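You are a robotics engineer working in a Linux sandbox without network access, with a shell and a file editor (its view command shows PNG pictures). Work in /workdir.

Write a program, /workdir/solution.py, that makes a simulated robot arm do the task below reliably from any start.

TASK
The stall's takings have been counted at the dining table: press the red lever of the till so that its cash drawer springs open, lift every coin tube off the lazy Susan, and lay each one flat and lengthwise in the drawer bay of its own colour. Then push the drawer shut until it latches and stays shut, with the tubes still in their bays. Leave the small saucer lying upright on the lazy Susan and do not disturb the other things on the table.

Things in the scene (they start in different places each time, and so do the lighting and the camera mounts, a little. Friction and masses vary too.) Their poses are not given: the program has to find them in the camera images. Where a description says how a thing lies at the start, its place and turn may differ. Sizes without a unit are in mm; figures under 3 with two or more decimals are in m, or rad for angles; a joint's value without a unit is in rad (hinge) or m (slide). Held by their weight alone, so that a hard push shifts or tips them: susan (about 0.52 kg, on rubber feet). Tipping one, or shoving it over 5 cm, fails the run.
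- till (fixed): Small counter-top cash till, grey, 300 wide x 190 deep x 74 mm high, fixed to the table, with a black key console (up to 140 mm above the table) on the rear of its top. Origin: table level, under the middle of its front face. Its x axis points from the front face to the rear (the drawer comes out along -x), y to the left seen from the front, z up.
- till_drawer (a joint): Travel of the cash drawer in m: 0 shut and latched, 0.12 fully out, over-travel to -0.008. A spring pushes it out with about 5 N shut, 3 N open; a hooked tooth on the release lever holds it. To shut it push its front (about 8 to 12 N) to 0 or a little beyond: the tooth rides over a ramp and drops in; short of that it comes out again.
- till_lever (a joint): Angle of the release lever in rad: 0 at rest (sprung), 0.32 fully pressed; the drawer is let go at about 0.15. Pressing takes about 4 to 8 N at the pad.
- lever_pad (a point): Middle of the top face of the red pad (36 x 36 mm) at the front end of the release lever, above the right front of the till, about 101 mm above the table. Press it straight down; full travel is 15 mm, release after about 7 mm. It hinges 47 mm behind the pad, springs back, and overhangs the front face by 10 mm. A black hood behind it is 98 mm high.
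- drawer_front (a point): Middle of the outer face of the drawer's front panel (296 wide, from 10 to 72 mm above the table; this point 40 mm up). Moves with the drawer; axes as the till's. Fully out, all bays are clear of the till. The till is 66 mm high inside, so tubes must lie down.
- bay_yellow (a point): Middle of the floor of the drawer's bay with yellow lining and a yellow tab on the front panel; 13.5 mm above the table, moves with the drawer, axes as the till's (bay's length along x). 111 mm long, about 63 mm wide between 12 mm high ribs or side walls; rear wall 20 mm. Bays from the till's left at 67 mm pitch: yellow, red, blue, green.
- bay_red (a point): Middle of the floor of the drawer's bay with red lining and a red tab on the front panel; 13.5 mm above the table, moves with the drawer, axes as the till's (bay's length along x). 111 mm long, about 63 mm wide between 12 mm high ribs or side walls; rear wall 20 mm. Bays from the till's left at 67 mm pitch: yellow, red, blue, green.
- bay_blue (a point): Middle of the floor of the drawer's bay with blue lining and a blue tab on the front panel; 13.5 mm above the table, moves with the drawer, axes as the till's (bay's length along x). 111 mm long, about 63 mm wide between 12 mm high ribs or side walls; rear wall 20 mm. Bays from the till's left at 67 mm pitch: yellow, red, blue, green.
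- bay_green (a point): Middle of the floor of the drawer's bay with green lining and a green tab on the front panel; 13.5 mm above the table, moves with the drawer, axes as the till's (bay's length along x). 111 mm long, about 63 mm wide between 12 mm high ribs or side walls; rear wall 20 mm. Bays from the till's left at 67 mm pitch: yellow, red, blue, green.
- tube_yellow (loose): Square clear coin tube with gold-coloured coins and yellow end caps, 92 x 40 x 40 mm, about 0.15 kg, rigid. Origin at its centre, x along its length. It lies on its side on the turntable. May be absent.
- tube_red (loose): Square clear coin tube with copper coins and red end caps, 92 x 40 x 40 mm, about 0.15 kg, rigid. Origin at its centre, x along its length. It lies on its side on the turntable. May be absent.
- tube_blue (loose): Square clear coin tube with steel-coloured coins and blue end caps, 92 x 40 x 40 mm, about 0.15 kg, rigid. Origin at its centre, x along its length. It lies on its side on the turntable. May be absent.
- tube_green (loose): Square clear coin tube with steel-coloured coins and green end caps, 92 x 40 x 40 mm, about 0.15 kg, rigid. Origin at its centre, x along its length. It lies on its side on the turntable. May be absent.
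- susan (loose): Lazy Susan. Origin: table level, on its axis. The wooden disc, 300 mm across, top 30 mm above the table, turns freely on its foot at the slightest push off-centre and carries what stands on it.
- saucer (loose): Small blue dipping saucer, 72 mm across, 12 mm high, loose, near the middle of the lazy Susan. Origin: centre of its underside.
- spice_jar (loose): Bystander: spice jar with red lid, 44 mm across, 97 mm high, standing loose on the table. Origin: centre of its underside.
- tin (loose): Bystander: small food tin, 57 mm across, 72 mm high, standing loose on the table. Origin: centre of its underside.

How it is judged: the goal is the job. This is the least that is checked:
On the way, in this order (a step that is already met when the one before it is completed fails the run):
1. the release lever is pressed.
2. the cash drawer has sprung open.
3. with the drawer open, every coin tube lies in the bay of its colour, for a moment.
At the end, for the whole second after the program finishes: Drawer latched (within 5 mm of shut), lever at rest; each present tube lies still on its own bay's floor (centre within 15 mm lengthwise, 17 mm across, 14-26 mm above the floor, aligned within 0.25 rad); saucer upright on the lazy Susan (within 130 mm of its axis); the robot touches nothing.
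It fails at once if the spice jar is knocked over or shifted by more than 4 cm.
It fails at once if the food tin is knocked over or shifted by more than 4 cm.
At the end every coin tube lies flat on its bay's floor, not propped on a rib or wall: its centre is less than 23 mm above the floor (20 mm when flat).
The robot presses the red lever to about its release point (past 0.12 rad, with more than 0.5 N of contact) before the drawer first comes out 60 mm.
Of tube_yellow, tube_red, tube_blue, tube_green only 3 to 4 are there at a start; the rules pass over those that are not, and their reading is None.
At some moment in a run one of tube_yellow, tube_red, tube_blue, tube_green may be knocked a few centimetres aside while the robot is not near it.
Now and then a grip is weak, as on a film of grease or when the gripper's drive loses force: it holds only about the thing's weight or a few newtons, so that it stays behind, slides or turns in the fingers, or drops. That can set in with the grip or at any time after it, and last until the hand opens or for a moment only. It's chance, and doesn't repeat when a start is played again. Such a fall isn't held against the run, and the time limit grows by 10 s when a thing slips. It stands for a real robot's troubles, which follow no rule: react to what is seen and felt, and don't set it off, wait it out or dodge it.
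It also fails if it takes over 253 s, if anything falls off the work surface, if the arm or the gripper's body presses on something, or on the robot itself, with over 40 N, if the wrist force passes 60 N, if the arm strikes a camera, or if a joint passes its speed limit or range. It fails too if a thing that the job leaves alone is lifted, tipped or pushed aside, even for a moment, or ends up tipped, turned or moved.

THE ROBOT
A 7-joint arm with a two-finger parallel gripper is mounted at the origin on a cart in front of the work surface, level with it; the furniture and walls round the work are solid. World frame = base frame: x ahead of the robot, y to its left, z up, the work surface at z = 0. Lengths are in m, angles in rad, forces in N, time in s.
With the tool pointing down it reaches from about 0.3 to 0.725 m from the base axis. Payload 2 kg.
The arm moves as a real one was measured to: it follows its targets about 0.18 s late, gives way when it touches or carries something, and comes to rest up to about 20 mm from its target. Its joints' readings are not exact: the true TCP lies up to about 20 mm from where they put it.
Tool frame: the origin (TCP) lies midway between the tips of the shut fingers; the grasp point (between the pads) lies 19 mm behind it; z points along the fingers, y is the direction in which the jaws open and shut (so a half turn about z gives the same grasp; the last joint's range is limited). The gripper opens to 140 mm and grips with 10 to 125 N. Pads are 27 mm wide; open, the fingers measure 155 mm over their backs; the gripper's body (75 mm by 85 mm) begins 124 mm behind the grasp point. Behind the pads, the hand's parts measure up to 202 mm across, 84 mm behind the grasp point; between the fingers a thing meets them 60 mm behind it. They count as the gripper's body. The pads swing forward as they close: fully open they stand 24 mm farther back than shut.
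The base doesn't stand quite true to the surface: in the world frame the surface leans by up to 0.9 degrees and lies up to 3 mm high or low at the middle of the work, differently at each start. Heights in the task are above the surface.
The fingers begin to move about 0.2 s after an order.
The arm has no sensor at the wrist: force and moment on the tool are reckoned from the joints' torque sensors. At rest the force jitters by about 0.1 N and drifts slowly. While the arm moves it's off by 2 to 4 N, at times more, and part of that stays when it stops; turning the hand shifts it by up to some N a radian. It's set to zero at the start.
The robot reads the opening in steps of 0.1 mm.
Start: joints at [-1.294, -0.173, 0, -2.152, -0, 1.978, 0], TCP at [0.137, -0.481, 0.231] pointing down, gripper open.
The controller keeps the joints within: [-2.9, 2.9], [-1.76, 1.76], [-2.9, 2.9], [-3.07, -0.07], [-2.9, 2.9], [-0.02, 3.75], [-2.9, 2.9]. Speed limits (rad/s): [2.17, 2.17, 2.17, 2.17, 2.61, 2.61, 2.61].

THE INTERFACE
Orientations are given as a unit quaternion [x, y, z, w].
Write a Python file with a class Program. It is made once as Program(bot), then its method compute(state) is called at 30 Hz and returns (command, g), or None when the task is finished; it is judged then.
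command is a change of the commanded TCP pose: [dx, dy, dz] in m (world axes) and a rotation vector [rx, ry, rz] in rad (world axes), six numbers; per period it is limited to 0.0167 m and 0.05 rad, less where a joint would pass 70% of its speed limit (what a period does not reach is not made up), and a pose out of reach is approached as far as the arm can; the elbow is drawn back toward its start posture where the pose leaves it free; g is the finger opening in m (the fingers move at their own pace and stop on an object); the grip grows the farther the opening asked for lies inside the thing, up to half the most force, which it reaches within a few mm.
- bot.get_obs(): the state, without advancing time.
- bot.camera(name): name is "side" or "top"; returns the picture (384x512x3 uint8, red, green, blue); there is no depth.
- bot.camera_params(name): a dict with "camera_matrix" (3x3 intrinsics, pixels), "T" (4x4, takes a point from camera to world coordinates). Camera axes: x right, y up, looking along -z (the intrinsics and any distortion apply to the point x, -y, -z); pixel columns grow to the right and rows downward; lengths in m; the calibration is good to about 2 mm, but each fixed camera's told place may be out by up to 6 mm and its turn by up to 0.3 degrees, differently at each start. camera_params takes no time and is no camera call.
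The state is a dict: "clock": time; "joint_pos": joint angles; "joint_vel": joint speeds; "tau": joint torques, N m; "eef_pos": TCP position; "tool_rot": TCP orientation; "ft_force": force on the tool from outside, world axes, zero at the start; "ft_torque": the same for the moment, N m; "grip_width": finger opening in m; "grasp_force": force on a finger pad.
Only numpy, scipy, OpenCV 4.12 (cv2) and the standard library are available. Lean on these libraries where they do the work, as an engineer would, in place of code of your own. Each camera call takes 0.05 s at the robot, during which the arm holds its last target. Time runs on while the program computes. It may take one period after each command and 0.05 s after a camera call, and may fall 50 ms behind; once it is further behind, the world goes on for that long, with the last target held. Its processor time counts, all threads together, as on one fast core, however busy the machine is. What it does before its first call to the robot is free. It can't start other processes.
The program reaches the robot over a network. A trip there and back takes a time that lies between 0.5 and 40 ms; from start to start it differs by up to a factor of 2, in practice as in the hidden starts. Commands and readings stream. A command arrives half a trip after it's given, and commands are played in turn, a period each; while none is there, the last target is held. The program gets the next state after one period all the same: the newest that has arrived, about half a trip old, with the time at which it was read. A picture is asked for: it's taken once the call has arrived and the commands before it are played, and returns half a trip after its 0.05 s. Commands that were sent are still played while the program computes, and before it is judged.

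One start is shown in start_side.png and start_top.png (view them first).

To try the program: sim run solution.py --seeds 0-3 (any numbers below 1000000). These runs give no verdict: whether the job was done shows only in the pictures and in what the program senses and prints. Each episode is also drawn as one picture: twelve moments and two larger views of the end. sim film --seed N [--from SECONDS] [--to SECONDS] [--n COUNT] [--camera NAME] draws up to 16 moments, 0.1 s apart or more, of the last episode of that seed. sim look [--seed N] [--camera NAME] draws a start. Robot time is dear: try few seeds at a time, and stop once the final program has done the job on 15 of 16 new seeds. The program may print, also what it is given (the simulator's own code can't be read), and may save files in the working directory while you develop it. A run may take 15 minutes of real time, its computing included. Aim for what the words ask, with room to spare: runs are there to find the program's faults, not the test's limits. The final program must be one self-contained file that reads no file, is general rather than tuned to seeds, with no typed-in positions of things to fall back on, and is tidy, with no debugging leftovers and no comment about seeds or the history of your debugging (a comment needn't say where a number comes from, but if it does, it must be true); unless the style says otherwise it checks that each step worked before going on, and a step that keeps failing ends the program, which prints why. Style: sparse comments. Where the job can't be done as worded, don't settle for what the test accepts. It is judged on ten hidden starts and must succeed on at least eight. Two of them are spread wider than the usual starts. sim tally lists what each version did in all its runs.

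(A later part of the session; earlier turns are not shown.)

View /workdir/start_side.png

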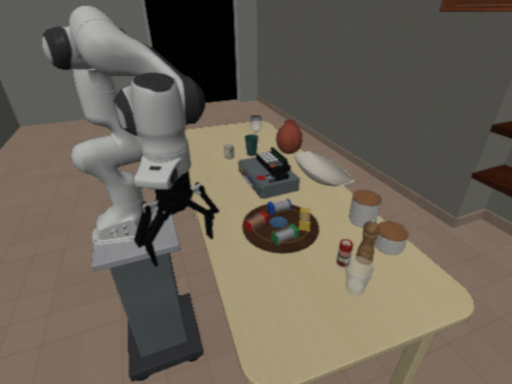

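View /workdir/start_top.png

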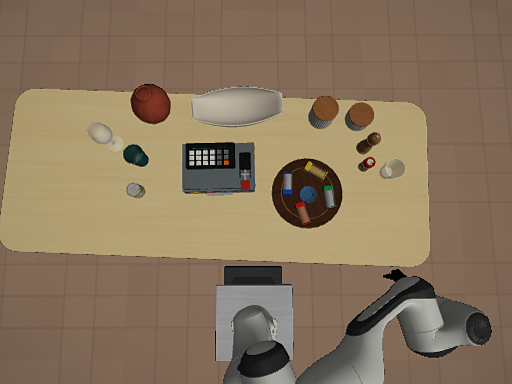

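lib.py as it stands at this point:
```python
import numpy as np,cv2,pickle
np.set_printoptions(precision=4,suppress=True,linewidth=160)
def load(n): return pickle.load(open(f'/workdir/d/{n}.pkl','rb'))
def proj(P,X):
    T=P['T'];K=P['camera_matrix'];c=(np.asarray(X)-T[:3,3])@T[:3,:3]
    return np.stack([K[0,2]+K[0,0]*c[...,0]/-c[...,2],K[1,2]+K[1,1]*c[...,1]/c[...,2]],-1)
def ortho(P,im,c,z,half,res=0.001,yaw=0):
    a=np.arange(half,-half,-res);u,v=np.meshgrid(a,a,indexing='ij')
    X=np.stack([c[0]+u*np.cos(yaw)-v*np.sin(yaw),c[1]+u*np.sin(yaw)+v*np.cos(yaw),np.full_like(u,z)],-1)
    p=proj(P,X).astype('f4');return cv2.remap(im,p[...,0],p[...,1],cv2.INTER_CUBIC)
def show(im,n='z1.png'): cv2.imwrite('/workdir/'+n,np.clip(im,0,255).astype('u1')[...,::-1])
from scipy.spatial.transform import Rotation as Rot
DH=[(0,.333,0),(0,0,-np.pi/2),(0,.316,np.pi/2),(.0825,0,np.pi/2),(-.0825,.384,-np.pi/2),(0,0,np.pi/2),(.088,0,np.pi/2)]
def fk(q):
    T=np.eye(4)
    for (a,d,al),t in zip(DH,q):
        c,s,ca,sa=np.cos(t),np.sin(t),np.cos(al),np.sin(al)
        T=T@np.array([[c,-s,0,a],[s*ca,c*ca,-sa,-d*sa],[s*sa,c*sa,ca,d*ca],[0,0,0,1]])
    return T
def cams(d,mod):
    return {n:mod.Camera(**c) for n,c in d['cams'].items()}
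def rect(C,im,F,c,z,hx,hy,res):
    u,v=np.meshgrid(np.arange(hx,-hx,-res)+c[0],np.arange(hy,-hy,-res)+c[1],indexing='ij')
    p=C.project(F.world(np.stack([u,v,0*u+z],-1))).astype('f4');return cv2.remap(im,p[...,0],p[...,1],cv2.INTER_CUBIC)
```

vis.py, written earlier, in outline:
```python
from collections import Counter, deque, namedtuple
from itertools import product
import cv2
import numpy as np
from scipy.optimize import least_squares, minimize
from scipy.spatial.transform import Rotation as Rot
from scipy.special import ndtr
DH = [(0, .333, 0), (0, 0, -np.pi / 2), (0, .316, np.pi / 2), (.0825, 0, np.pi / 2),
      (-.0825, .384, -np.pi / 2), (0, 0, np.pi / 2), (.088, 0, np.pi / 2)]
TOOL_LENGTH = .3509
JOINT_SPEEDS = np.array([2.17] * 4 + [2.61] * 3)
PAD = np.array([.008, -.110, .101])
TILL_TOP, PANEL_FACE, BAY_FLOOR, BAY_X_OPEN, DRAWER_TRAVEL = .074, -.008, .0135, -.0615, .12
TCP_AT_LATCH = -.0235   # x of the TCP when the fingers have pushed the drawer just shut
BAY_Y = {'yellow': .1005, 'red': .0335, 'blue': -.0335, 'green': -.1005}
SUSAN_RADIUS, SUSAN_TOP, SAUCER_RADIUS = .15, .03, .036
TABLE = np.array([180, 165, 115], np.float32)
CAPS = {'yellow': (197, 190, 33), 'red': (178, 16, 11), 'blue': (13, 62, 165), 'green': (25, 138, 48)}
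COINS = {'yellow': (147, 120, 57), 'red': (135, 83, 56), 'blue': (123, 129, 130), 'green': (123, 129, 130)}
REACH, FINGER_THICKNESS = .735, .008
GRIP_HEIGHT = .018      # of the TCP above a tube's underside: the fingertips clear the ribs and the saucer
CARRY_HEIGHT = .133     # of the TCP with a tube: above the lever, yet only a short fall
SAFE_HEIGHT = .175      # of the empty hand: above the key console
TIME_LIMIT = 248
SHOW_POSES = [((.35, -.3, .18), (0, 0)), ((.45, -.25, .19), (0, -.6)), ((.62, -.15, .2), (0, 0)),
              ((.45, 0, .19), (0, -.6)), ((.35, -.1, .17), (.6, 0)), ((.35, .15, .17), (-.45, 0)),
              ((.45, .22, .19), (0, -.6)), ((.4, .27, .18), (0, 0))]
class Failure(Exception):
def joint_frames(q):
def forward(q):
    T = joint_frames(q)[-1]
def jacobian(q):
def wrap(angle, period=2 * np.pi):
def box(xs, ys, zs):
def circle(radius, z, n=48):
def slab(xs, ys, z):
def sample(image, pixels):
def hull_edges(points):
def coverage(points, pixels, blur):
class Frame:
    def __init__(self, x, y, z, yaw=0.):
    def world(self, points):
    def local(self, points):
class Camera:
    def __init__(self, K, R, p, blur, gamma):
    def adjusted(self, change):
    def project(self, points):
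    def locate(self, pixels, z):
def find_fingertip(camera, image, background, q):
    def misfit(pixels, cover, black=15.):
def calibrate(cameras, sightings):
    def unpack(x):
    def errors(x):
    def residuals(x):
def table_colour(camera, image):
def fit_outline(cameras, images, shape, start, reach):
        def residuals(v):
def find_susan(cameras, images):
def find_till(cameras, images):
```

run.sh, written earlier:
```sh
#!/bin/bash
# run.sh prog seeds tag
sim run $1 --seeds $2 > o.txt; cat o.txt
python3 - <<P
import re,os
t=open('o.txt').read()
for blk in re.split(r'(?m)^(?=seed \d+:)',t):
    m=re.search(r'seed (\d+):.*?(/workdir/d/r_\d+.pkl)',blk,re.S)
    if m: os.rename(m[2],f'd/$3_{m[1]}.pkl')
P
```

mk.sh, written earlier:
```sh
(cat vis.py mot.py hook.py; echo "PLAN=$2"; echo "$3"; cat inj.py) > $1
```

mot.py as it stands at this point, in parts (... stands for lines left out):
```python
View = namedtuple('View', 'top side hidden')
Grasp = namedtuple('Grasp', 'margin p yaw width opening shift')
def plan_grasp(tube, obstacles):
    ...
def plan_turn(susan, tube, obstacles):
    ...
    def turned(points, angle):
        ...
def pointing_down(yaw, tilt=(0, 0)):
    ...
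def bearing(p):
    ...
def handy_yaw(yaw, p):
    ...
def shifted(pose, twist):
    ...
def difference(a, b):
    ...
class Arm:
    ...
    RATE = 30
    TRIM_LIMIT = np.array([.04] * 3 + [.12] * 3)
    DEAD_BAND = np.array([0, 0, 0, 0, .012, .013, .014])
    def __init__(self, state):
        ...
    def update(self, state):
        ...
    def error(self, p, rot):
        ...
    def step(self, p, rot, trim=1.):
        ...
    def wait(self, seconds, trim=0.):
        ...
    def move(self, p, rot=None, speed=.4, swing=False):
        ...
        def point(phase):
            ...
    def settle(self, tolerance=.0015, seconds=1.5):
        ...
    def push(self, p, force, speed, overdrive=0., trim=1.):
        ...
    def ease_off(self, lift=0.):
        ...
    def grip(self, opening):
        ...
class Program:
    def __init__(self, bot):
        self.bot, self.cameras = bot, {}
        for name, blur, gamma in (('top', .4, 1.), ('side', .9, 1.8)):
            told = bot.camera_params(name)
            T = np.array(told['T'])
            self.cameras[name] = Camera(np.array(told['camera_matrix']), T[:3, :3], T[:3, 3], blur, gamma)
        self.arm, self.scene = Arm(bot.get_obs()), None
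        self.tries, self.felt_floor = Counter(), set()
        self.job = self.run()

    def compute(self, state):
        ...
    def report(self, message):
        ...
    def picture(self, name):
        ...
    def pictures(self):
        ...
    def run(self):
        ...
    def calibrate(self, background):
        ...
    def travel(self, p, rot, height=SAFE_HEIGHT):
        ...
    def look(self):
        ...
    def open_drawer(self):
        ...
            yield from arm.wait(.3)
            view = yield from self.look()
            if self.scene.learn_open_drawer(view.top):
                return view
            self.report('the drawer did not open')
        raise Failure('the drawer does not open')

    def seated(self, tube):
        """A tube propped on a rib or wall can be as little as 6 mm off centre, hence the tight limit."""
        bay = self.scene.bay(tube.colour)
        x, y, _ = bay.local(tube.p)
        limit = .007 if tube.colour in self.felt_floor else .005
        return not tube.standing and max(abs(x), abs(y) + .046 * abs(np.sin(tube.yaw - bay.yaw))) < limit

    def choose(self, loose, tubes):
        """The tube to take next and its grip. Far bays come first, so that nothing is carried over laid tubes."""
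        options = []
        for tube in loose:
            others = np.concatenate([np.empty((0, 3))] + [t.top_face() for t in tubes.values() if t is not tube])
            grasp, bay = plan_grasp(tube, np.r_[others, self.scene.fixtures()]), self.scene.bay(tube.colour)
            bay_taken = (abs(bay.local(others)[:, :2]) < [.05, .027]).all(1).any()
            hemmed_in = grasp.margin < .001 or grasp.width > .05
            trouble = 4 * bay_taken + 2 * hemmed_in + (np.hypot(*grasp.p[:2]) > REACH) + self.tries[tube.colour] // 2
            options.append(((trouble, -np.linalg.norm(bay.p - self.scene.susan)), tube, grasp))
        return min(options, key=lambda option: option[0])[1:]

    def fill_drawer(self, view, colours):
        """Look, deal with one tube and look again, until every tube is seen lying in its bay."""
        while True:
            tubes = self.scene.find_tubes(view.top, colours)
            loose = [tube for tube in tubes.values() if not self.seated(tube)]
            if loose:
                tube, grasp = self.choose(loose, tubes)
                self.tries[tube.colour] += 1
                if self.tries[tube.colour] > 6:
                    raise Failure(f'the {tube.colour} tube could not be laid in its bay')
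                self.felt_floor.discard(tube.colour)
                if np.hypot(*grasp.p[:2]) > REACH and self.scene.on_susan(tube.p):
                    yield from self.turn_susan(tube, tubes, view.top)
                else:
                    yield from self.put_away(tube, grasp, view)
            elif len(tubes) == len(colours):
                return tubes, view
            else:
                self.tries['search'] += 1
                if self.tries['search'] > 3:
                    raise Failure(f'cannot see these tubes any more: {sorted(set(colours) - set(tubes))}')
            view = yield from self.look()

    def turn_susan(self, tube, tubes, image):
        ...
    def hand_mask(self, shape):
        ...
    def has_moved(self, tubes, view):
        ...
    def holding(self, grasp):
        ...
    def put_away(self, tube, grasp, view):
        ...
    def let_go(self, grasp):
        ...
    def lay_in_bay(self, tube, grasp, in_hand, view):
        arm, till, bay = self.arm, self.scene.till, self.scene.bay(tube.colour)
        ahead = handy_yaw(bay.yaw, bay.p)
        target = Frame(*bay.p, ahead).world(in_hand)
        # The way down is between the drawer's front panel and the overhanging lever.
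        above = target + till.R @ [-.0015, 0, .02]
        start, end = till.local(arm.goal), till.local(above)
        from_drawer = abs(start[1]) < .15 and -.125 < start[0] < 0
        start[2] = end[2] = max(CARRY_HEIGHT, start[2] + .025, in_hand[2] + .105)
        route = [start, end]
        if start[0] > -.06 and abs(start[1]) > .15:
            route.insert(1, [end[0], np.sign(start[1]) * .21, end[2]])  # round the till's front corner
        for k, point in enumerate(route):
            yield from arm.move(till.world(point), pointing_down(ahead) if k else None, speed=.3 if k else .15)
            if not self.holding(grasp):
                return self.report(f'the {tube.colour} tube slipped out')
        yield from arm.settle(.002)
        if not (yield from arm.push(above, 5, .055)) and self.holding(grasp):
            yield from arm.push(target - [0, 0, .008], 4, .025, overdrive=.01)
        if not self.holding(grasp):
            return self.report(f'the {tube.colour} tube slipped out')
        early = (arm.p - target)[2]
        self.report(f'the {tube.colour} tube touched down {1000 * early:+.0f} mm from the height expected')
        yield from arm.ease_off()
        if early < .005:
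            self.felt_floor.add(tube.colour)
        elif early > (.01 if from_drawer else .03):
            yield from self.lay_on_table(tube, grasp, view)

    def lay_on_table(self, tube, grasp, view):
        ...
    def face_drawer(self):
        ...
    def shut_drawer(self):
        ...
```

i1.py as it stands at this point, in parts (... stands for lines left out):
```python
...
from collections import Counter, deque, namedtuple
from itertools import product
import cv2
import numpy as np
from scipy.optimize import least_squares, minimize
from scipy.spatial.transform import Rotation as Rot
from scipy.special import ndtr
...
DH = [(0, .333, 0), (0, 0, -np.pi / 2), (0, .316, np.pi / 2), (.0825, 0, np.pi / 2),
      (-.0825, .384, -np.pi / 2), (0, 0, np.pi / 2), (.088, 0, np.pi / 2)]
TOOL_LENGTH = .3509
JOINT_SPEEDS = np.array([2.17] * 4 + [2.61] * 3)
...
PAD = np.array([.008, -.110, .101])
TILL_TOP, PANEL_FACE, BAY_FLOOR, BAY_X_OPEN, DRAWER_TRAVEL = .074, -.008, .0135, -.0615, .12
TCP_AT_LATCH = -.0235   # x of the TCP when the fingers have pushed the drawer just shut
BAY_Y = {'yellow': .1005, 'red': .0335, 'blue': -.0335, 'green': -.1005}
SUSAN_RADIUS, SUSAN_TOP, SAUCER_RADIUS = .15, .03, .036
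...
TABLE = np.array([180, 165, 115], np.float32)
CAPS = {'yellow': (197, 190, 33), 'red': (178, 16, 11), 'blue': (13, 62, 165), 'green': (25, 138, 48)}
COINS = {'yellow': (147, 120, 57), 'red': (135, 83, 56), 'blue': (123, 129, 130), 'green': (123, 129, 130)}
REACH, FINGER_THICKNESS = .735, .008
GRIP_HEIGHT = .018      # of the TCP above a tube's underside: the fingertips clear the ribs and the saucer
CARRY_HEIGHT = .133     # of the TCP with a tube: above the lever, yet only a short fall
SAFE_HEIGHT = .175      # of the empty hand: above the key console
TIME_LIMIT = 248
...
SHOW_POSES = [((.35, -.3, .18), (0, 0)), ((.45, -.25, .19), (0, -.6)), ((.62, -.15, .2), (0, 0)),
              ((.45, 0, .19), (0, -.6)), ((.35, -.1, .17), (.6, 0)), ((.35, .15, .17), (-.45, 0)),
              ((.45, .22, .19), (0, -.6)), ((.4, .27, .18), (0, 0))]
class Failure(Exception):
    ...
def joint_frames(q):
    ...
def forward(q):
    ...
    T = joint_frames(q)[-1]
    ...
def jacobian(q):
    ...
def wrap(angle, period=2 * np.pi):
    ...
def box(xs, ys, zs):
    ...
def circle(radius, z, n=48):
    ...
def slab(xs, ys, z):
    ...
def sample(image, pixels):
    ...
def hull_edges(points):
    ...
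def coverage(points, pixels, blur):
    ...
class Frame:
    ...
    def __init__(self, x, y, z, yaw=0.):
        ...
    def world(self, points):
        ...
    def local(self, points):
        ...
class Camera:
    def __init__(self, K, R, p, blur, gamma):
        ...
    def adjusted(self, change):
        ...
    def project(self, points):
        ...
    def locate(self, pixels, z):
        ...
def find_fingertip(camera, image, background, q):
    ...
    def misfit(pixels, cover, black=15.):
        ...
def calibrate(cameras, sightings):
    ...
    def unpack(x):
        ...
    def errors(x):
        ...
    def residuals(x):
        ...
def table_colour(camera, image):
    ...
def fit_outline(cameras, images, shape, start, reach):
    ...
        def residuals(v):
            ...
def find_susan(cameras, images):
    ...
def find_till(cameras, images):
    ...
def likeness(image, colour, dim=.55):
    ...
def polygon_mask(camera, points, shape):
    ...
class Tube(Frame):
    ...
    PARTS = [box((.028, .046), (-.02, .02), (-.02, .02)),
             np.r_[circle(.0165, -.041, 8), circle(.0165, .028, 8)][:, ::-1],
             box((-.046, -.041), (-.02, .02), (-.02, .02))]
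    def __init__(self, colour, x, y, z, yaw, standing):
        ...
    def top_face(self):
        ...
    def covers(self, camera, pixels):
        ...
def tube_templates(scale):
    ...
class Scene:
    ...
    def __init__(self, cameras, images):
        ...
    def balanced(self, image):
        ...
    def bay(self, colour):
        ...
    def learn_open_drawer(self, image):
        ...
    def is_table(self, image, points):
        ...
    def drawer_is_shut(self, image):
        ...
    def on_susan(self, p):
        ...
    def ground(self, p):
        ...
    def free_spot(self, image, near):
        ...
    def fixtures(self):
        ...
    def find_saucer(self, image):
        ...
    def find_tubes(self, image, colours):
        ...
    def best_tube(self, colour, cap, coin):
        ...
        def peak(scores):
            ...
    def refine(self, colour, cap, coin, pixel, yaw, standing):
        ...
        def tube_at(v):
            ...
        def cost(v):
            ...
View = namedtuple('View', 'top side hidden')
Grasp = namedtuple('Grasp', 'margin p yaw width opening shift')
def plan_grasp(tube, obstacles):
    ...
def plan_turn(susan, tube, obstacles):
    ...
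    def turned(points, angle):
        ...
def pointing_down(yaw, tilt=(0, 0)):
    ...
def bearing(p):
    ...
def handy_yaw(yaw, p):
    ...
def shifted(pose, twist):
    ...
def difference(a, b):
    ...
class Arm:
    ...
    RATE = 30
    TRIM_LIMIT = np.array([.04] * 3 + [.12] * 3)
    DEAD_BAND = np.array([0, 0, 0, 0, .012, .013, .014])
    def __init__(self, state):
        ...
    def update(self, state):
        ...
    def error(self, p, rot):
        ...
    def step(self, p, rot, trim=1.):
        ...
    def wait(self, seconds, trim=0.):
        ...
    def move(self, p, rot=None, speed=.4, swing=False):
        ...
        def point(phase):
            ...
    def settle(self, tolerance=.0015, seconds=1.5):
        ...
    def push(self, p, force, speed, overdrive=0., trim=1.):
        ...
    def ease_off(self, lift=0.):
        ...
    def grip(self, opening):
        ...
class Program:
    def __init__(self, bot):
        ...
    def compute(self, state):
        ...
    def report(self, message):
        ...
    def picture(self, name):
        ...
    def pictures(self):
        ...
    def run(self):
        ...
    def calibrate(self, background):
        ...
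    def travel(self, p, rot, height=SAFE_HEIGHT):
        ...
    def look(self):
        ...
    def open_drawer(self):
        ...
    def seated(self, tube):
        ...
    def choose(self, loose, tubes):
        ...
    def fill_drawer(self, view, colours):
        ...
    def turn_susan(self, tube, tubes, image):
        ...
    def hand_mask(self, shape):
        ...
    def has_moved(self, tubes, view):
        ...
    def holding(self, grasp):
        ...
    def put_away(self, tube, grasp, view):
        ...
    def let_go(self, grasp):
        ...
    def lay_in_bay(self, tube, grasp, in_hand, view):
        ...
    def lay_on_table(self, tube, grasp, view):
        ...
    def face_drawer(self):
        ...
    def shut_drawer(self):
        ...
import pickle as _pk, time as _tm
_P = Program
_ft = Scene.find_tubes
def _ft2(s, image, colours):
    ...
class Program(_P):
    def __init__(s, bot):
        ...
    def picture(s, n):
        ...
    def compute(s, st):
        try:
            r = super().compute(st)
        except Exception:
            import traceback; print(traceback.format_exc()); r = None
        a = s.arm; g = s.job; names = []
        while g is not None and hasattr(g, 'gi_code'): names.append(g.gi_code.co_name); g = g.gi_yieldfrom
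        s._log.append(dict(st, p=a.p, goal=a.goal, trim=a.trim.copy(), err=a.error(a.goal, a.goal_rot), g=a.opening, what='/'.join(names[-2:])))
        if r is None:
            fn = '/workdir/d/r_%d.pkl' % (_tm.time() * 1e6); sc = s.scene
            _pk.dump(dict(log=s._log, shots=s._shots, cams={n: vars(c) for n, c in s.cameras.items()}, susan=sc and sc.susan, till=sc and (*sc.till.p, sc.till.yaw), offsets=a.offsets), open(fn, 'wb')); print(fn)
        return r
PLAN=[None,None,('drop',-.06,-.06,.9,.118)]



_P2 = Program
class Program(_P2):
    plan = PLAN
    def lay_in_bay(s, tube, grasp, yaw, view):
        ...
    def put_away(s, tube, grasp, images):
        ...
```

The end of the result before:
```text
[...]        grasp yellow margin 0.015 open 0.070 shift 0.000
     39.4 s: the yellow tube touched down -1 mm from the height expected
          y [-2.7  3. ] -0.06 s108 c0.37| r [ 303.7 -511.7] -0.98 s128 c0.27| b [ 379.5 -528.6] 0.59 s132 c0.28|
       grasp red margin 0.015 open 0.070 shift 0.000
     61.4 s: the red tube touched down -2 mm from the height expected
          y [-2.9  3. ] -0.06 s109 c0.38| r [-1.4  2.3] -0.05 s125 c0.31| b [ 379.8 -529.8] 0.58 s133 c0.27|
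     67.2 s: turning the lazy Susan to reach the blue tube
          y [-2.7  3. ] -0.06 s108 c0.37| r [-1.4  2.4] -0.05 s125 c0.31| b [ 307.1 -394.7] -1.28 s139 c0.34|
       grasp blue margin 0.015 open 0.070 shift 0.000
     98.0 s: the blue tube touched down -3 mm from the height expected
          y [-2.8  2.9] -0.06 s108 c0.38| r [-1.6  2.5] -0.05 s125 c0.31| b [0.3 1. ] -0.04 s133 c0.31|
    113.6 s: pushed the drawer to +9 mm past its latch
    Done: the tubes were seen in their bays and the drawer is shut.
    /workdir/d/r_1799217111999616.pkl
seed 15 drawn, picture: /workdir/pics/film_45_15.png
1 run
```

```bash
cd /workdir; python3 - <<'E'
from lib import *
import vis
o=[]
for name,t in(('i1_9',80),('i1_9',118),('i2_19',120)):
    d=load(name);C=cams(d,vis);F=vis.Frame(*d['till'])
    S=[x for x in d['shots'] if x['t']<t];top=[x for x in S if x['n']=='top'][-1];side=[x for x in S if x['n']=='side' and x['t']<top['t']+.2][-1]
    im=rect(C['top'],top['im'],F,(-.06,0),.03,.1,.2,.0005)
    u,v=C['side'].project(F.world([-.05,0,.04])).astype(int);o.append(np.hstack([im,cv2.resize(side['im'][v-25:v+25,u-40:u+40],None,fx=8,fy=8,interpolation=cv2.INTER_CUBIC)]))
show(np.vstack(o))
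E
```

View /workdir/z1.png

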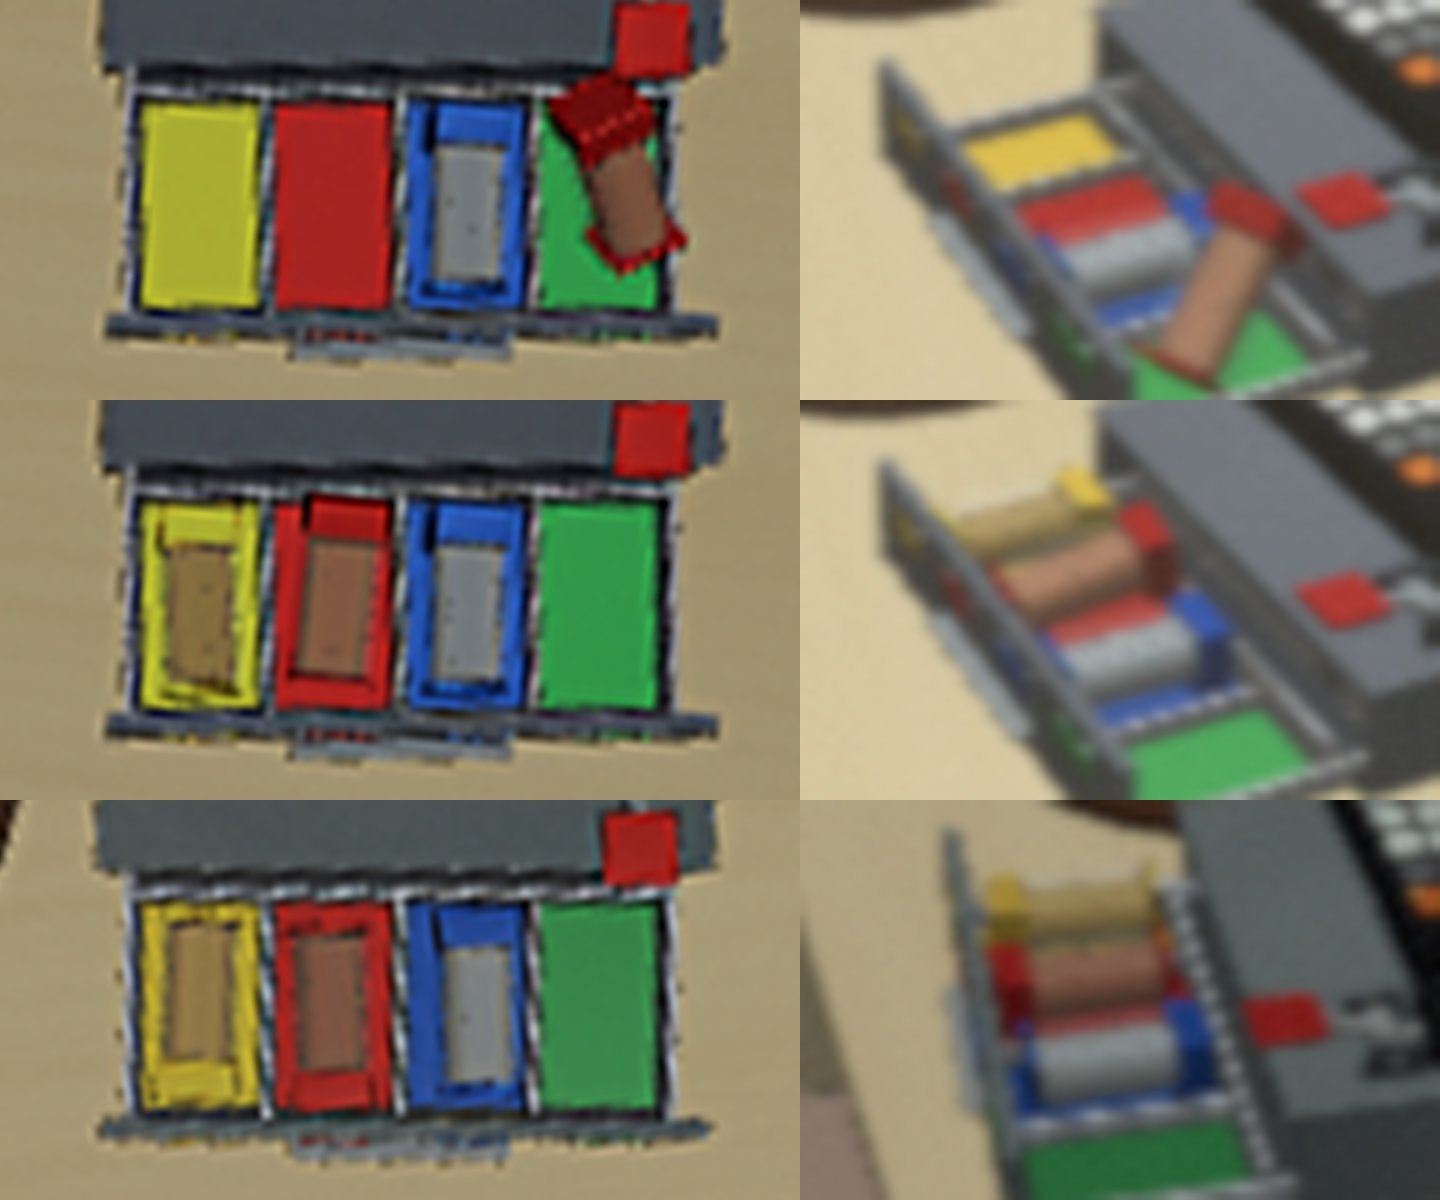

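```bash
cd /workdir; python3 - <<'E'
t=open('mot.py').read()
def R(a,b):
    global t
    assert a in t,a
    t=t.replace(a,b)
a=t.index("    def seated");b=t.index("    def choose")
t=t[:a]+'''    def seated(self, tube):
        """From above, a tube propped on a rib can seem only 6 mm off centre, and one on the rear wall 3 mm.
        The limits are eased for a tube that was felt to meet the floor, and for one that was held level."""
        bay = self.scene.bay(tube.colour)
        x, y, _ = bay.local(tube.p)
        sideways = abs(y) + .046 * abs(np.sin(tube.yaw - bay.yaw))
        felt_floor, level = self.laid.get(tube.colour, (False, False))
        return (not tube.standing and sideways < (.007 if felt_floor else .005)
                and -.0085 < x < (.007 if felt_floor and level else .002))

'''+t[b:]
R("self.tries, self.felt_floor = Counter(), set()","self.tries, self.laid = Counter(), {}")
R("self.felt_floor.discard(tube.colour)","self.laid.pop(tube.colour, None)")
R("""        if early < .005:
            self.felt_floor.add(tube.colour)
        elif early >""","""        self.laid[tube.colour] = (early < .005, level)
        if early >""")
R("""        above = target + till.R @ [-.0015, 0, .02]
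""","""        above = target + till.R @ [-.0015, 0, .02]
        # A tube from elsewhere may be held askew and is kept farther from the rear wall.
        level = self.scene.on_susan(tube.p)
        if not level:
            target -= till.R @ [.004, 0, 0]
""")
open('mot.py','w').write(t)
E
bash mk.sh i1.py "[None,None,('drop',-.06,-.06,.9,.118)]" ""; ./run.sh i1.py 9 i1; cat vis.py mot.py > solution.py; cat solution.py | sed -n '/^View/,$p'; awk 'length>120' solution.py; python3 -m pyflakes solution.py
```

```text
seed 9: ran (132.33 s, 3.98 s of it while the program computed)
  peaks (forces smoothed over 0.04 s; joint_speed as a share of its limit): {'wrist_N': 16.67, 'joint_speed': 0.66}
  printed:
          y [ 87.  244.4] -1.48 s110 c0.44| r [-15.4 449.5] 1.54 s132 c0.29| b [ 69.7 512.7] 1.29 s143 c0.38|
     14.1 s: tubes to put away: yellow, red, blue
          y [ 86.5 244.4] -1.48 s112 c0.44| r [-15.8 449.4] 1.53 s133 c0.30| b [ 69.1 512.7] 1.29 s143 c0.38|
       grasp blue margin 0.015 open 0.070 shift 0.000
     39.3 s: the blue tube touched down -0 mm from the height expected
          y [ 86.  243.9] -1.48 s110 c0.43| r [-15.  450.6] 1.53 s129 c0.29| b [-10.5   9.3] 0.01 s123 c0.23|
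       grasp blue margin 0.015 open 0.070 shift 0.000
     56.7 s: the blue tube touched down +0 mm from the height expected
          y [ 86.1 243.8] -1.48 s110 c0.43| r [-15.  450.6] 1.53 s129 c0.28| b [-4.3 -0.1] -0.02 s129 c0.32|
       grasp red margin 0.015 open 0.070 shift 0.000
      INJECT ('drop', -0.06, -0.06, 0.9, 0.118) red
          y [ 83.9 242.3] -1.52 s112 c0.43| r [ -10.5 -234. ] -0.47 s128 c0.33| b [-4.2  1.3] -0.00 s132 c0.34|
       grasp red margin 0.015 open 0.070 shift 0.000
     92.2 s: the red tube touched down -2 mm from the height expected
          y [ 83.9 242.3] -1.52 s112 c0.44| r [-2.9 -0.4] -0.03 s115 c0.24| b [-4.1  1.2] -0.00 s132 c0.34|
       grasp yellow margin 0.015 open 0.070 shift 0.000
    111.0 s: the yellow tube touched down +1 mm from the height expected
          y [-1.4  0.1] 0.03 s105 c0.39| r [-2.9 -0.5] -0.03 s115 c0.24| b [-4.1  1.2] -0.00 s132 c0.33|
    125.4 s: pushed the drawer to +10 mm past its latch
    Done: the tubes were seen in their bays and the drawer is shut.
    /workdir/d/r_1799217325962401.pkl
seed 9 drawn, picture: /workdir/pics/film_46_9.png
1 run
View = namedtuple('View', 'top side hidden')
Grasp = namedtuple('Grasp', 'margin p yaw width opening shift')


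def plan_grasp(tube, obstacles):
    """The grip with most room round the fingers: across the tube if possible, else over its ends."""
    z = tube.p[2] - tube.half[2] + (.05 if tube.standing else GRIP_HEIGHT)
    obstacles = obstacles[obstacles[:, 2] > z - .004]
    options = []
    for turn in (0, np.pi / 2):
        over_ends = bool(turn) and not tube.standing
        frame, width = Frame(*tube.p[:2], z, tube.yaw + turn), .092 if over_ends else .04
        along, across, _ = frame.local(obstacles).T
        for shift in [0] if turn or tube.standing else np.linspace(-.024, .024, 7):
            # Each finger goes down the middle of the lane beside the tube.
            abreast = across[abs(along - shift) < .0135 + .004]
            lanes = np.array([(side * abreast[side * abreast > 0]).min(initial=1) - width / 2 for side in (1, -1)])
            play = np.minimum((lanes - FINGER_THICKNESS) / 2, .015)
            left, right = np.clip(play, .002, max(play.min(), .002) + .006)
            grasp = Grasp(play.min(), frame.world([shift, (left - right) / 2, 0]), frame.yaw, width,
                          width + left + right, shift)
            options.append((grasp.margin - .15 * abs(shift) - .014 * over_ends + .05 * (grasp.margin > .001), grasp))
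    return max(options, key=lambda option: option[0])[1]


def plan_turn(susan, tube, obstacles):
    """Fingertip path on the disc that turns it until the tube is within easy reach."""
    def turned(points, angle):
        return Frame(*susan, angle).world(points - susan)

    spots = susan + np.concatenate([circle(radius, SUSAN_TOP, 72) for radius in (.07, .09, .11)])
    spots = spots[np.linalg.norm(spots[:, None, :2] - obstacles[:, :2], axis=2).min(1) > .03]
    options = []
    for angle in np.linspace(-2.4, 2.4, 32):
        paths = np.array([turned(spots, a) for a in np.linspace(0, angle, int(abs(angle) / .012) + 2)])
        radii = np.linalg.norm(paths[..., :2], axis=2)
        usable = np.flatnonzero((radii.max(0) < REACH) & (radii.min(0) > .33))
        if len(usable):
            best = usable[np.argmin(abs(np.linalg.norm((spots[usable] - susan)[:, :2], axis=1) - .09))]
            distance = np.linalg.norm(turned(tube.p, angle)[:2])
            options.append((max(distance, REACH - .05) + .005 * abs(angle), paths[:, best]))
    if not options:
        raise Failure('no free place on the lazy Susan to turn it by')
    return min(options, key=lambda option: option[0])[1]


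def pointing_down(yaw, tilt=(0, 0)):
    """Tool orientation whose x axis heads along yaw, then tilted about the world's x and y axes."""
    return Rot.from_rotvec([*tilt, 0]) * Rot.from_euler('xz', [np.pi, yaw])


def bearing(p):
    return np.arctan2(p[1], p[0])


def handy_yaw(yaw, p):
    """Of the two equivalent jaw headings at p, the one that keeps the last joint nearer mid-range."""
    return bearing(p) + wrap(yaw - bearing(p), np.pi)


def shifted(pose, twist):
    return pose[0] + twist[:3], Rot.from_rotvec(twist[3:]) * pose[1]


def difference(a, b):
    return np.r_[a[0] - b[0], (a[1] * b[1].inv()).as_rotvec()]


class Arm:
    """Motions as generators of commands. Goals are true poses: an integrator takes out the arm's droop."""
    RATE = 30
    TRIM_LIMIT = np.array([.04] * 3 + [.12] * 3)
    DEAD_BAND = np.array([0, 0, 0, 0, .012, .013, .014])

    def __init__(self, state):
        self.offsets, self.lead, self.trim, self.opening = np.zeros(7), np.zeros(7), np.zeros(6), 0.
        self.forces = deque(maxlen=3)
        self.update(state)
        self.goal, self.goal_rot = self.wanted = self.sent = self.p, self.rot
        self.past = deque([(self.p, self.rot)], maxlen=7)

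    def update(self, state):
        self.state = state
        self.p, R = forward(state['joint_pos'] + self.offsets)
        self.rot = Rot.from_matrix(R)
        self.jacobian = jacobian(state['joint_pos'])
        self.inverse = np.linalg.pinv(self.jacobian)
        self.forces.append(state['ft_force'])
        self.force = np.mean(self.forces, 0)

    def error(self, p, rot):
        return difference((p, rot), (self.p, self.rot))

    def step(self, p, rot, trim=1.):
        self.goal, self.goal_rot = np.array(p, float), rot
        self.past.append((self.goal, rot))
        then, then_rot = self.past[0]
        if np.linalg.norm(self.goal - then) < .015 and (rot * then_rot.inv()).magnitude() < .04:
            error = np.clip(self.error(then, then_rot), -.2 * self.TRIM_LIMIT, .2 * self.TRIM_LIMIT)
            self.trim = np.clip(self.trim + 2.5 / self.RATE * trim * error, -self.TRIM_LIMIT, self.TRIM_LIMIT)
        wanted = shifted((self.goal, rot), self.trim)

        # Friction holds the wrist joints back, so each is led in the direction it is going.
        joint_moves = self.inverse @ difference(wanted, self.wanted)
        self.lead = np.clip(self.lead + 3 * joint_moves, -self.DEAD_BAND, self.DEAD_BAND)
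        command = difference(shifted(wanted, self.jacobian @ self.lead), self.sent)
        command[:3] *= min(1, .016 / (np.linalg.norm(command[:3]) + 1e-9))
        command[3:] *= min(1, .048 / (np.linalg.norm(command[3:]) + 1e-9))
        self.wanted, self.sent = wanted, shifted(self.sent, command)
        return command

    def wait(self, seconds, trim=0.):
        for _ in range(round(seconds * self.RATE)):
            yield self.step(self.goal, self.goal_rot, trim)

    def move(self, p, rot=None, speed=.4, swing=False):
        """Smooth move along a line or, with swing, round the base; slowed where a joint would run fast."""
        start, start_rot, p = self.goal, self.goal_rot, np.array(p, float)
        turn = np.zeros(3) if rot is None else (rot * start_rot.inv()).as_rotvec()
        if abs(turn[2]) > 2:
            # The last joint cannot turn through the back, so go round by the front.
            headings = [wrap(bearing(r.apply([1, 0, 0])) - bearing(v)) + bearing(v) for r, v in ((start_rot, start), (rot, p))]
            if (headings[1] - headings[0]) * turn[2] < 0:
                turn *= 1 - 2 * np.pi / np.linalg.norm(turn)
        a, b = (np.array([np.hypot(*v[:2]), bearing(v), v[2]]) for v in (start, p))

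        def point(phase):
            s = phase * phase * (3 - 2 * phase)
            r, angle, z = a + s * (b - a)
            return s, np.array([r * np.cos(angle), r * np.sin(angle), z]) if swing else start + s * (p - start)

        stride = 1 / (1.5 * self.RATE * max(np.linalg.norm(p - start) / speed, np.linalg.norm(turn) / 1.3, .25))
        phase = 0
        while phase < 1:
            (s0, p0), (s1, p1) = point(phase), point(min(phase + stride, 1))
            rates = self.inverse @ np.r_[p1 - p0, (s1 - s0) * turn] * self.RATE
            phase = min(phase + stride / np.clip(abs(rates / JOINT_SPEEDS).max() / .5, 1, 4), 1)
            s, target = point(phase)
            yield self.step(target, Rot.from_rotvec(s * turn) * start_rot, 0)

    def settle(self, tolerance=.0015, seconds=1.5):
        calm = 0
        for _ in range(int(seconds * self.RATE)):
            yield self.step(self.goal, self.goal_rot)
            e = self.error(self.goal, self.goal_rot)
            calm = calm + 1 if np.linalg.norm(e[:3]) < tolerance and np.linalg.norm(e[3:]) < 12 * tolerance else 0
            if calm >= 4:
                return

    def push(self, p, force, speed, overdrive=0., trim=1.):
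        """Move straight to p, or up to overdrive beyond it until the TCP is there. True if resisted by force."""
        start, base = self.goal, self.force
        distance = np.linalg.norm(p - start)
        direction = (p - start) / distance
        trim = trim * np.r_[abs(direction) < .7, 1, 1, 1]
        for tick, travel in enumerate(np.arange(0, distance + overdrive, speed / self.RATE)):
            # The force reading shifts as the joints start to move, so its zero is taken once under way.
            starting, resistance = tick < 12, (base - self.force) @ direction
            if resistance > force + 4 * starting:
                return True
            if tick == 11 and resistance < 4:
                base = self.force
            if overdrive and (self.p - start) @ direction > distance:
                return False
            yield self.step(start + travel * direction, self.goal_rot, trim * (resistance < 3))
        if not overdrive:
            self.goal = p
        return False

    def ease_off(self, lift=0.):
        """Stop pressing down."""
        self.goal = np.r_[self.goal[:2], self.p[2] + lift]
        yield from self.wait(.3)

    def grip(self, opening):
        self.opening = opening
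        yield from self.wait(.35 + abs(self.state['grip_width'] - opening) / .24)


class Program:
    def __init__(self, bot):
        self.bot, self.cameras = bot, {}
        for name, blur, gamma in (('top', .4, 1.), ('side', .9, 1.8)):
            told = bot.camera_params(name)
            T = np.array(told['T'])
            self.cameras[name] = Camera(np.array(told['camera_matrix']), T[:3, :3], T[:3, 3], blur, gamma)
        self.arm, self.scene = Arm(bot.get_obs()), None
        self.tries, self.laid = Counter(), {}
        self.job = self.run()

    def compute(self, state):
        self.arm.update(state)
        try:
            if state['clock'] > TIME_LIMIT:
                raise Failure('out of time')
            return next(self.job), self.arm.opening
        except Failure as failure:
            print('Gave up:', failure)
        except StopIteration:
            print('Done: the tubes were seen in their bays and the drawer is shut.')
        return None

    def report(self, message):
        print(f"{self.arm.state['clock']:5.1f} s: {message}")

    def picture(self, name):
        return self.bot.camera(name).astype(np.float32)

    def pictures(self):
        return {name: self.picture(name) for name in self.cameras}

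    def run(self):
        first = self.pictures()
        yield from self.calibrate(first)
        self.scene = Scene(self.cameras, first)
        colours = list(self.scene.find_tubes(first['top'], CAPS))
        if len(colours) < 3:
            raise Failure(f'only these tubes were found: {colours}')
        self.report(f"tubes to put away: {', '.join(colours)}")
        view = yield from self.open_drawer()
        for attempt in range(4):
            tubes, view = yield from self.fill_drawer(view, colours)
            yield from self.face_drawer()
            if attempt == 0 and self.has_moved(list(tubes.values()), view):
                self.report('a tube has moved in the drawer')
            else:
                yield from self.shut_drawer()
            view = yield from self.look()
            if self.scene.drawer_is_shut(view.top):
                return
            self.report('the drawer is still open')
        raise Failure('the drawer does not stay shut')

    def calibrate(self, background):
        """Show the shut fingertips to the cameras against light backgrounds; fit the arm's and the cameras' errors."""
        arm, sightings = self.arm, []
        light = {name: cv2.blur(np.minimum(image.mean(2), 130), (11, 11)) for name, image in background.items()}
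        shifts = box(np.linspace(-.02, .04, 4), np.linspace(-.08, .08, 9), (0, .03, .06))
        for centre, tilt in SHOW_POSES:
            names = ('side', 'top') if any(tilt) else ('side',)
            score = np.min([sample(light[n], self.cameras[n].project(centre + shifts)) for n in names], 0)
            point = centre + shifts[np.argmax(score - 100 * np.linalg.norm(shifts, axis=1))]
            yield from arm.move(point, pointing_down(0, tilt), swing=True)
            yield from arm.wait(.5, trim=.5)
            for name in names:
                q = arm.state['joint_pos']
                pixel = find_fingertip(self.cameras[name], self.picture(name), background[name], q)
                if pixel is not None:
                    sightings.append((name, q, pixel))
        if len(sightings) < 6:
            raise Failure('the cameras did not see the fingertips')
        arm.offsets, self.cameras, errors = calibrate(self.cameras, sightings)
        agreeing = Counter(name for (name, _, _), error in zip(sightings, errors) if error < 1)
        if agreeing['top'] < 2 or agreeing['side'] < 4:
            raise Failure('the sightings of the fingertips do not agree')

    def travel(self, p, rot, height=SAFE_HEIGHT):
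        """Rise to a safe height, swing across and come down to p."""
        arm = self.arm
        if arm.goal[2] < height - .015:
            yield from arm.move([*arm.goal[:2], height - .01], speed=.25)
        yield from arm.move([*p[:2], max(p[2], height)], rot, swing=True)
        if p[2] < height:
            yield from arm.move(p, speed=.2)

    def look(self):
        """Take the arm out of the cameras' way and picture the scene once the lazy Susan is at rest."""
        side = np.sign(self.scene.susan[1])
        yield from self.travel(np.array([.17, .31 * side, .2]), pointing_down(.3 * side))
        before = self.picture('top')
        for _ in range(16):
            yield from self.arm.wait(.6)
            image = self.picture('top')
            if (abs(image - before).max(2)[self.scene.disc] > 25).sum() < 10:
                break
            before = image
        else:
            self.report('the lazy Susan is still turning')
        return View(image, self.picture('side'), self.hand_mask(image.shape))

    def open_drawer(self):
        arm, till = self.arm, self.scene.till
        for forward_by in (.009, .014, .004):
            # Press ahead of the pad's middle: it tilts, and then the fingers' rear edge bears on it.
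            pad = PAD - [forward_by, 0, 0]
            yield from self.travel(till.world(pad + [0, 0, .018]), pointing_down(till.yaw))
            yield from arm.settle(.002)
            yield from arm.push(till.world(pad - [0, 0, .011]), 24, .025, overdrive=.03)
            yield from arm.ease_off(-.004)
            yield from arm.wait(.3)
            view = yield from self.look()
            if self.scene.learn_open_drawer(view.top):
                return view
            self.report('the drawer did not open')
        raise Failure('the drawer does not open')

    def seated(self, tube):
        """From above, a tube propped on a rib can seem only 6 mm off centre, and one on the rear wall 3 mm.
        The limits are eased for a tube that was felt to meet the floor, and for one that was held level."""
        bay = self.scene.bay(tube.colour)
        x, y, _ = bay.local(tube.p)
        sideways = abs(y) + .046 * abs(np.sin(tube.yaw - bay.yaw))
        felt_floor, level = self.laid.get(tube.colour, (False, False))
        return (not tube.standing and sideways < (.007 if felt_floor else .005)
                and -.0085 < x < (.007 if felt_floor and level else .002))

    def choose(self, loose, tubes):
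        """The tube to take next and its grip. Far bays come first, so that nothing is carried over laid tubes."""
        options = []
        for tube in loose:
            others = np.concatenate([np.empty((0, 3))] + [t.top_face() for t in tubes.values() if t is not tube])
            grasp, bay = plan_grasp(tube, np.r_[others, self.scene.fixtures()]), self.scene.bay(tube.colour)
            bay_taken = (abs(bay.local(others)[:, :2]) < [.05, .027]).all(1).any()
            hemmed_in = grasp.margin < .001 or grasp.width > .05
            trouble = 4 * bay_taken + 2 * hemmed_in + (np.hypot(*grasp.p[:2]) > REACH) + self.tries[tube.colour] // 2
            options.append(((trouble, -np.linalg.norm(bay.p - self.scene.susan)), tube, grasp))
        return min(options, key=lambda option: option[0])[1:]

    def fill_drawer(self, view, colours):
        """Look, deal with one tube and look again, until every tube is seen lying in its bay."""
        while True:
            tubes = self.scene.find_tubes(view.top, colours)
            loose = [tube for tube in tubes.values() if not self.seated(tube)]
            if loose:
                tube, grasp = self.choose(loose, tubes)
                self.tries[tube.colour] += 1
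                if self.tries[tube.colour] > 6:
                    raise Failure(f'the {tube.colour} tube could not be laid in its bay')
                self.laid.pop(tube.colour, None)
                if np.hypot(*grasp.p[:2]) > REACH and self.scene.on_susan(tube.p):
                    yield from self.turn_susan(tube, tubes, view.top)
                else:
                    yield from self.put_away(tube, grasp, view)
            elif len(tubes) == len(colours):
                return tubes, view
            else:
                self.tries['search'] += 1
                if self.tries['search'] > 3:
                    raise Failure(f'cannot see these tubes any more: {sorted(set(colours) - set(tubes))}')
            view = yield from self.look()

    def turn_susan(self, tube, tubes, image):
        """Drag the disc round with the fingertips."""
        arm, scene = self.arm, self.scene
        self.report(f'turning the lazy Susan to reach the {tube.colour} tube')
        obstacles, saucer = [other.top_face() for other in tubes.values()], scene.find_saucer(image)
        if saucer is not None:
            obstacles += [saucer + circle(radius, 0) for radius in (SAUCER_RADIUS, SAUCER_RADIUS / 2)]
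        path = plan_turn(scene.susan, tube, np.concatenate(obstacles))
        arm.opening = 0
        yield from self.travel(path[0] + [0, 0, .06], pointing_down(bearing(scene.susan)))
        yield from arm.settle(.003)
        touched = yield from arm.push(path[0] - [0, 0, .01], 3.5, .025, overdrive=.01)
        if touched and arm.p[2] < path[0, 2] + .01:
            for point in [*path, *[path[-1]] * 15]:
                yield arm.step([*point[:2], arm.p[2] - .005], arm.goal_rot, np.array([.5, .5, 0, 1, 1, 1]))
        yield from arm.ease_off(.01)

    def hand_mask(self, shape):
        """What the hand and wrist may hide from the side camera."""
        hand = np.r_[box((-.025, .025), (-.07, .07), [.008]), box((-.04, .04), (-.11, .11), [-.07])]
        wrist = np.r_[circle(.07, -.13, 8), circle(.14, -.25, 8), circle(.2, -.45, 8)]
        return np.any([polygon_mask(self.cameras['side'], self.arm.rot.apply(part) + self.arm.p, shape)
                       for part in (hand, wrist)], 0)

    def has_moved(self, tubes, view):
        """Whether the side camera shows a change at these tubes, or on the disc they lie on, since the view."""
        now = self.picture('side')
        regions = [tube.world(box(*np.outer(tube.half, [-1, 1]))) for tube in tubes]
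        if any(self.scene.on_susan(tube.p) for tube in tubes):
            regions.append(self.scene.susan + np.r_[circle(SUSAN_RADIUS, SUSAN_TOP), circle(SUSAN_RADIUS, .07)])
        area = np.any([polygon_mask(self.cameras['side'], region, now.shape) for region in regions], 0)
        area &= ~view.hidden & ~self.hand_mask(now.shape)
        return (abs(now - view.side).max(2)[area] > 28).sum() > 20

    def holding(self, grasp):
        """A tube that was propped up is caught across its corners, so it may seem wider."""
        return -.006 < self.arm.state['grip_width'] - grasp.width < .012

    def put_away(self, tube, grasp, view):
        """One try at a tube. Whatever goes wrong, the hand ends up open and the next look shows the result."""
        arm, yaw = self.arm, handy_yaw(grasp.yaw, grasp.p)
        arm.opening = grasp.opening
        yield from self.travel(np.r_[grasp.p[:2], tube.p[2] + tube.half[2] + .04], pointing_down(yaw))
        yield from arm.settle(.002)
        if self.has_moved([tube], view):
            self.tries[tube.colour] -= .5
            return self.report(f'something has moved by the {tube.colour} tube')
        if (yield from arm.push(grasp.p, 6, .04)):
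            self.report(f'the fingers met something by the {tube.colour} tube')
            yield from arm.ease_off(.003)
        else:
            yield from arm.settle(.002, 1.)
        yield from arm.grip(grasp.width - .012)
        # Where the TCP is from the middle of the tube's underside, along the hand's heading.
        in_hand = [grasp.shift * np.cos(yaw - grasp.yaw), 0, arm.p[2] - grasp.p[2] + GRIP_HEIGHT]
        if not self.holding(grasp):
            self.report(f'missed the {tube.colour} tube')
        elif (yield from arm.push(arm.goal + [0, 0, .025], 10, .05, trim=0)):
            self.report(f'the {tube.colour} tube is caught on something')
            yield from arm.ease_off()
        elif tube.standing or grasp.width > .05:
            yield from self.lay_on_table(tube, grasp, view)
        else:
            yield from self.lay_in_bay(tube, grasp, in_hand, view)
        if arm.opening < grasp.width:
            yield from self.let_go(grasp)

    def let_go(self, grasp):
        """Open only a little until the fingertips are clear: between two ribs they would wedge."""
        arm = self.arm
        yield from arm.grip(max(grasp.width + .0055, arm.state['grip_width'] + .003))
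        if (yield from arm.push(arm.goal + [0, 0, .02], 8, .04, trim=0)):
            yield from arm.ease_off()
            yield from arm.grip(arm.opening - .004)
            yield from arm.push(arm.goal + [0, 0, .02], 15, .03, trim=0)
        yield from arm.grip(arm.opening + .01)

    def lay_in_bay(self, tube, grasp, in_hand, view):
        arm, till, bay = self.arm, self.scene.till, self.scene.bay(tube.colour)
        ahead = handy_yaw(bay.yaw, bay.p)
        target = Frame(*bay.p, ahead).world(in_hand)
        # The way down is between the drawer's front panel and the overhanging lever.
        above = target + till.R @ [-.0015, 0, .02]
        # A tube from elsewhere may be held askew and is kept farther from the rear wall.
        level = self.scene.on_susan(tube.p)
        if not level:
            target -= till.R @ [.004, 0, 0]
        start, end = till.local(arm.goal), till.local(above)
        from_drawer = abs(start[1]) < .15 and -.125 < start[0] < 0
        start[2] = end[2] = max(CARRY_HEIGHT, start[2] + .025, in_hand[2] + .105)
        route = [start, end]
        if start[0] > -.06 and abs(start[1]) > .15:
            route.insert(1, [end[0], np.sign(start[1]) * .21, end[2]])  # round the till's front corner
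        for k, point in enumerate(route):
            yield from arm.move(till.world(point), pointing_down(ahead) if k else None, speed=.3 if k else .15)
            if not self.holding(grasp):
                return self.report(f'the {tube.colour} tube slipped out')
        yield from arm.settle(.002)
        if not (yield from arm.push(above, 5, .055)) and self.holding(grasp):
            yield from arm.push(target - [0, 0, .008], 4, .025, overdrive=.01)
        if not self.holding(grasp):
            return self.report(f'the {tube.colour} tube slipped out')
        early = (arm.p - target)[2]
        self.report(f'the {tube.colour} tube touched down {1000 * early:+.0f} mm from the height expected')
        yield from arm.ease_off()
        self.laid[tube.colour] = (early < .005, level)
        if early > (.01 if from_drawer else .03):
            yield from self.lay_on_table(tube, grasp, view)

    def lay_on_table(self, tube, grasp, view):
        """Put an awkwardly held tube down where it can be gripped afresh; a standing one is leaned over."""
        arm = self.arm
        spot = self.scene.free_spot(view.top, arm.p)
        self.report(f'moving the {tube.colour} tube to a free spot')
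        tilt = (.7 * (np.sign(spot[1]) or 1), 0) if tube.standing else (0, 0)
        yield from arm.move([*arm.goal[:2], .2], speed=.15)
        yield from arm.move([*spot[:2], .2], pointing_down(handy_yaw(np.pi / 2, spot)), speed=.25)
        yield from arm.move(spot + [0, 0, .09], Rot.from_rotvec([*tilt, 0]) * arm.goal_rot, speed=.15)
        yield from arm.settle(.003)
        if self.holding(grasp):
            yield from arm.push(spot + [0, 0, .008], 4, .035)
            yield from arm.ease_off()
        yield from arm.grip(grasp.width + .035)

    def face_drawer(self):
        arm, till = self.arm, self.scene.till
        start = till.world([TCP_AT_LATCH - DRAWER_TRAVEL - .028, 0, .03])
        # Close to the base the elbow runs out of travel unless the wrist leans outward.
        lean = max(.32 - np.hypot(*start[:2]), 0) / TOOL_LENGTH
        arm.opening = 0
        yield from self.travel(start, pointing_down(till.yaw, lean * till.R[:2, 1]))
        yield from arm.settle(.003)

    def shut_drawer(self):
        """Push the drawer's front with the shut fingers to a little beyond its latch."""
        arm, till = self.arm, self.scene.till
        almost = till.world([TCP_AT_LATCH - .015, 0, .03])
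        if not (yield from arm.push(almost, 18, .06)):
            yield from arm.push(till.world([TCP_AT_LATCH + .007, 0, .03]), 17, .02, overdrive=.05, trim=0)
            yield from arm.wait(.3)
        self.report(f'pushed the drawer to {1000 * (till.local(arm.p)[0] - TCP_AT_LATCH):+.0f} mm past its latch')
        yield from arm.move(till.world([till.local(arm.p)[0] - .035, 0, .03]), speed=.06)
        yield from arm.wait(.3)
            headings = [wrap(bearing(r.apply([1, 0, 0])) - bearing(v)) + bearing(v) for r, v in ((start_rot, start), (rot, p))]
```

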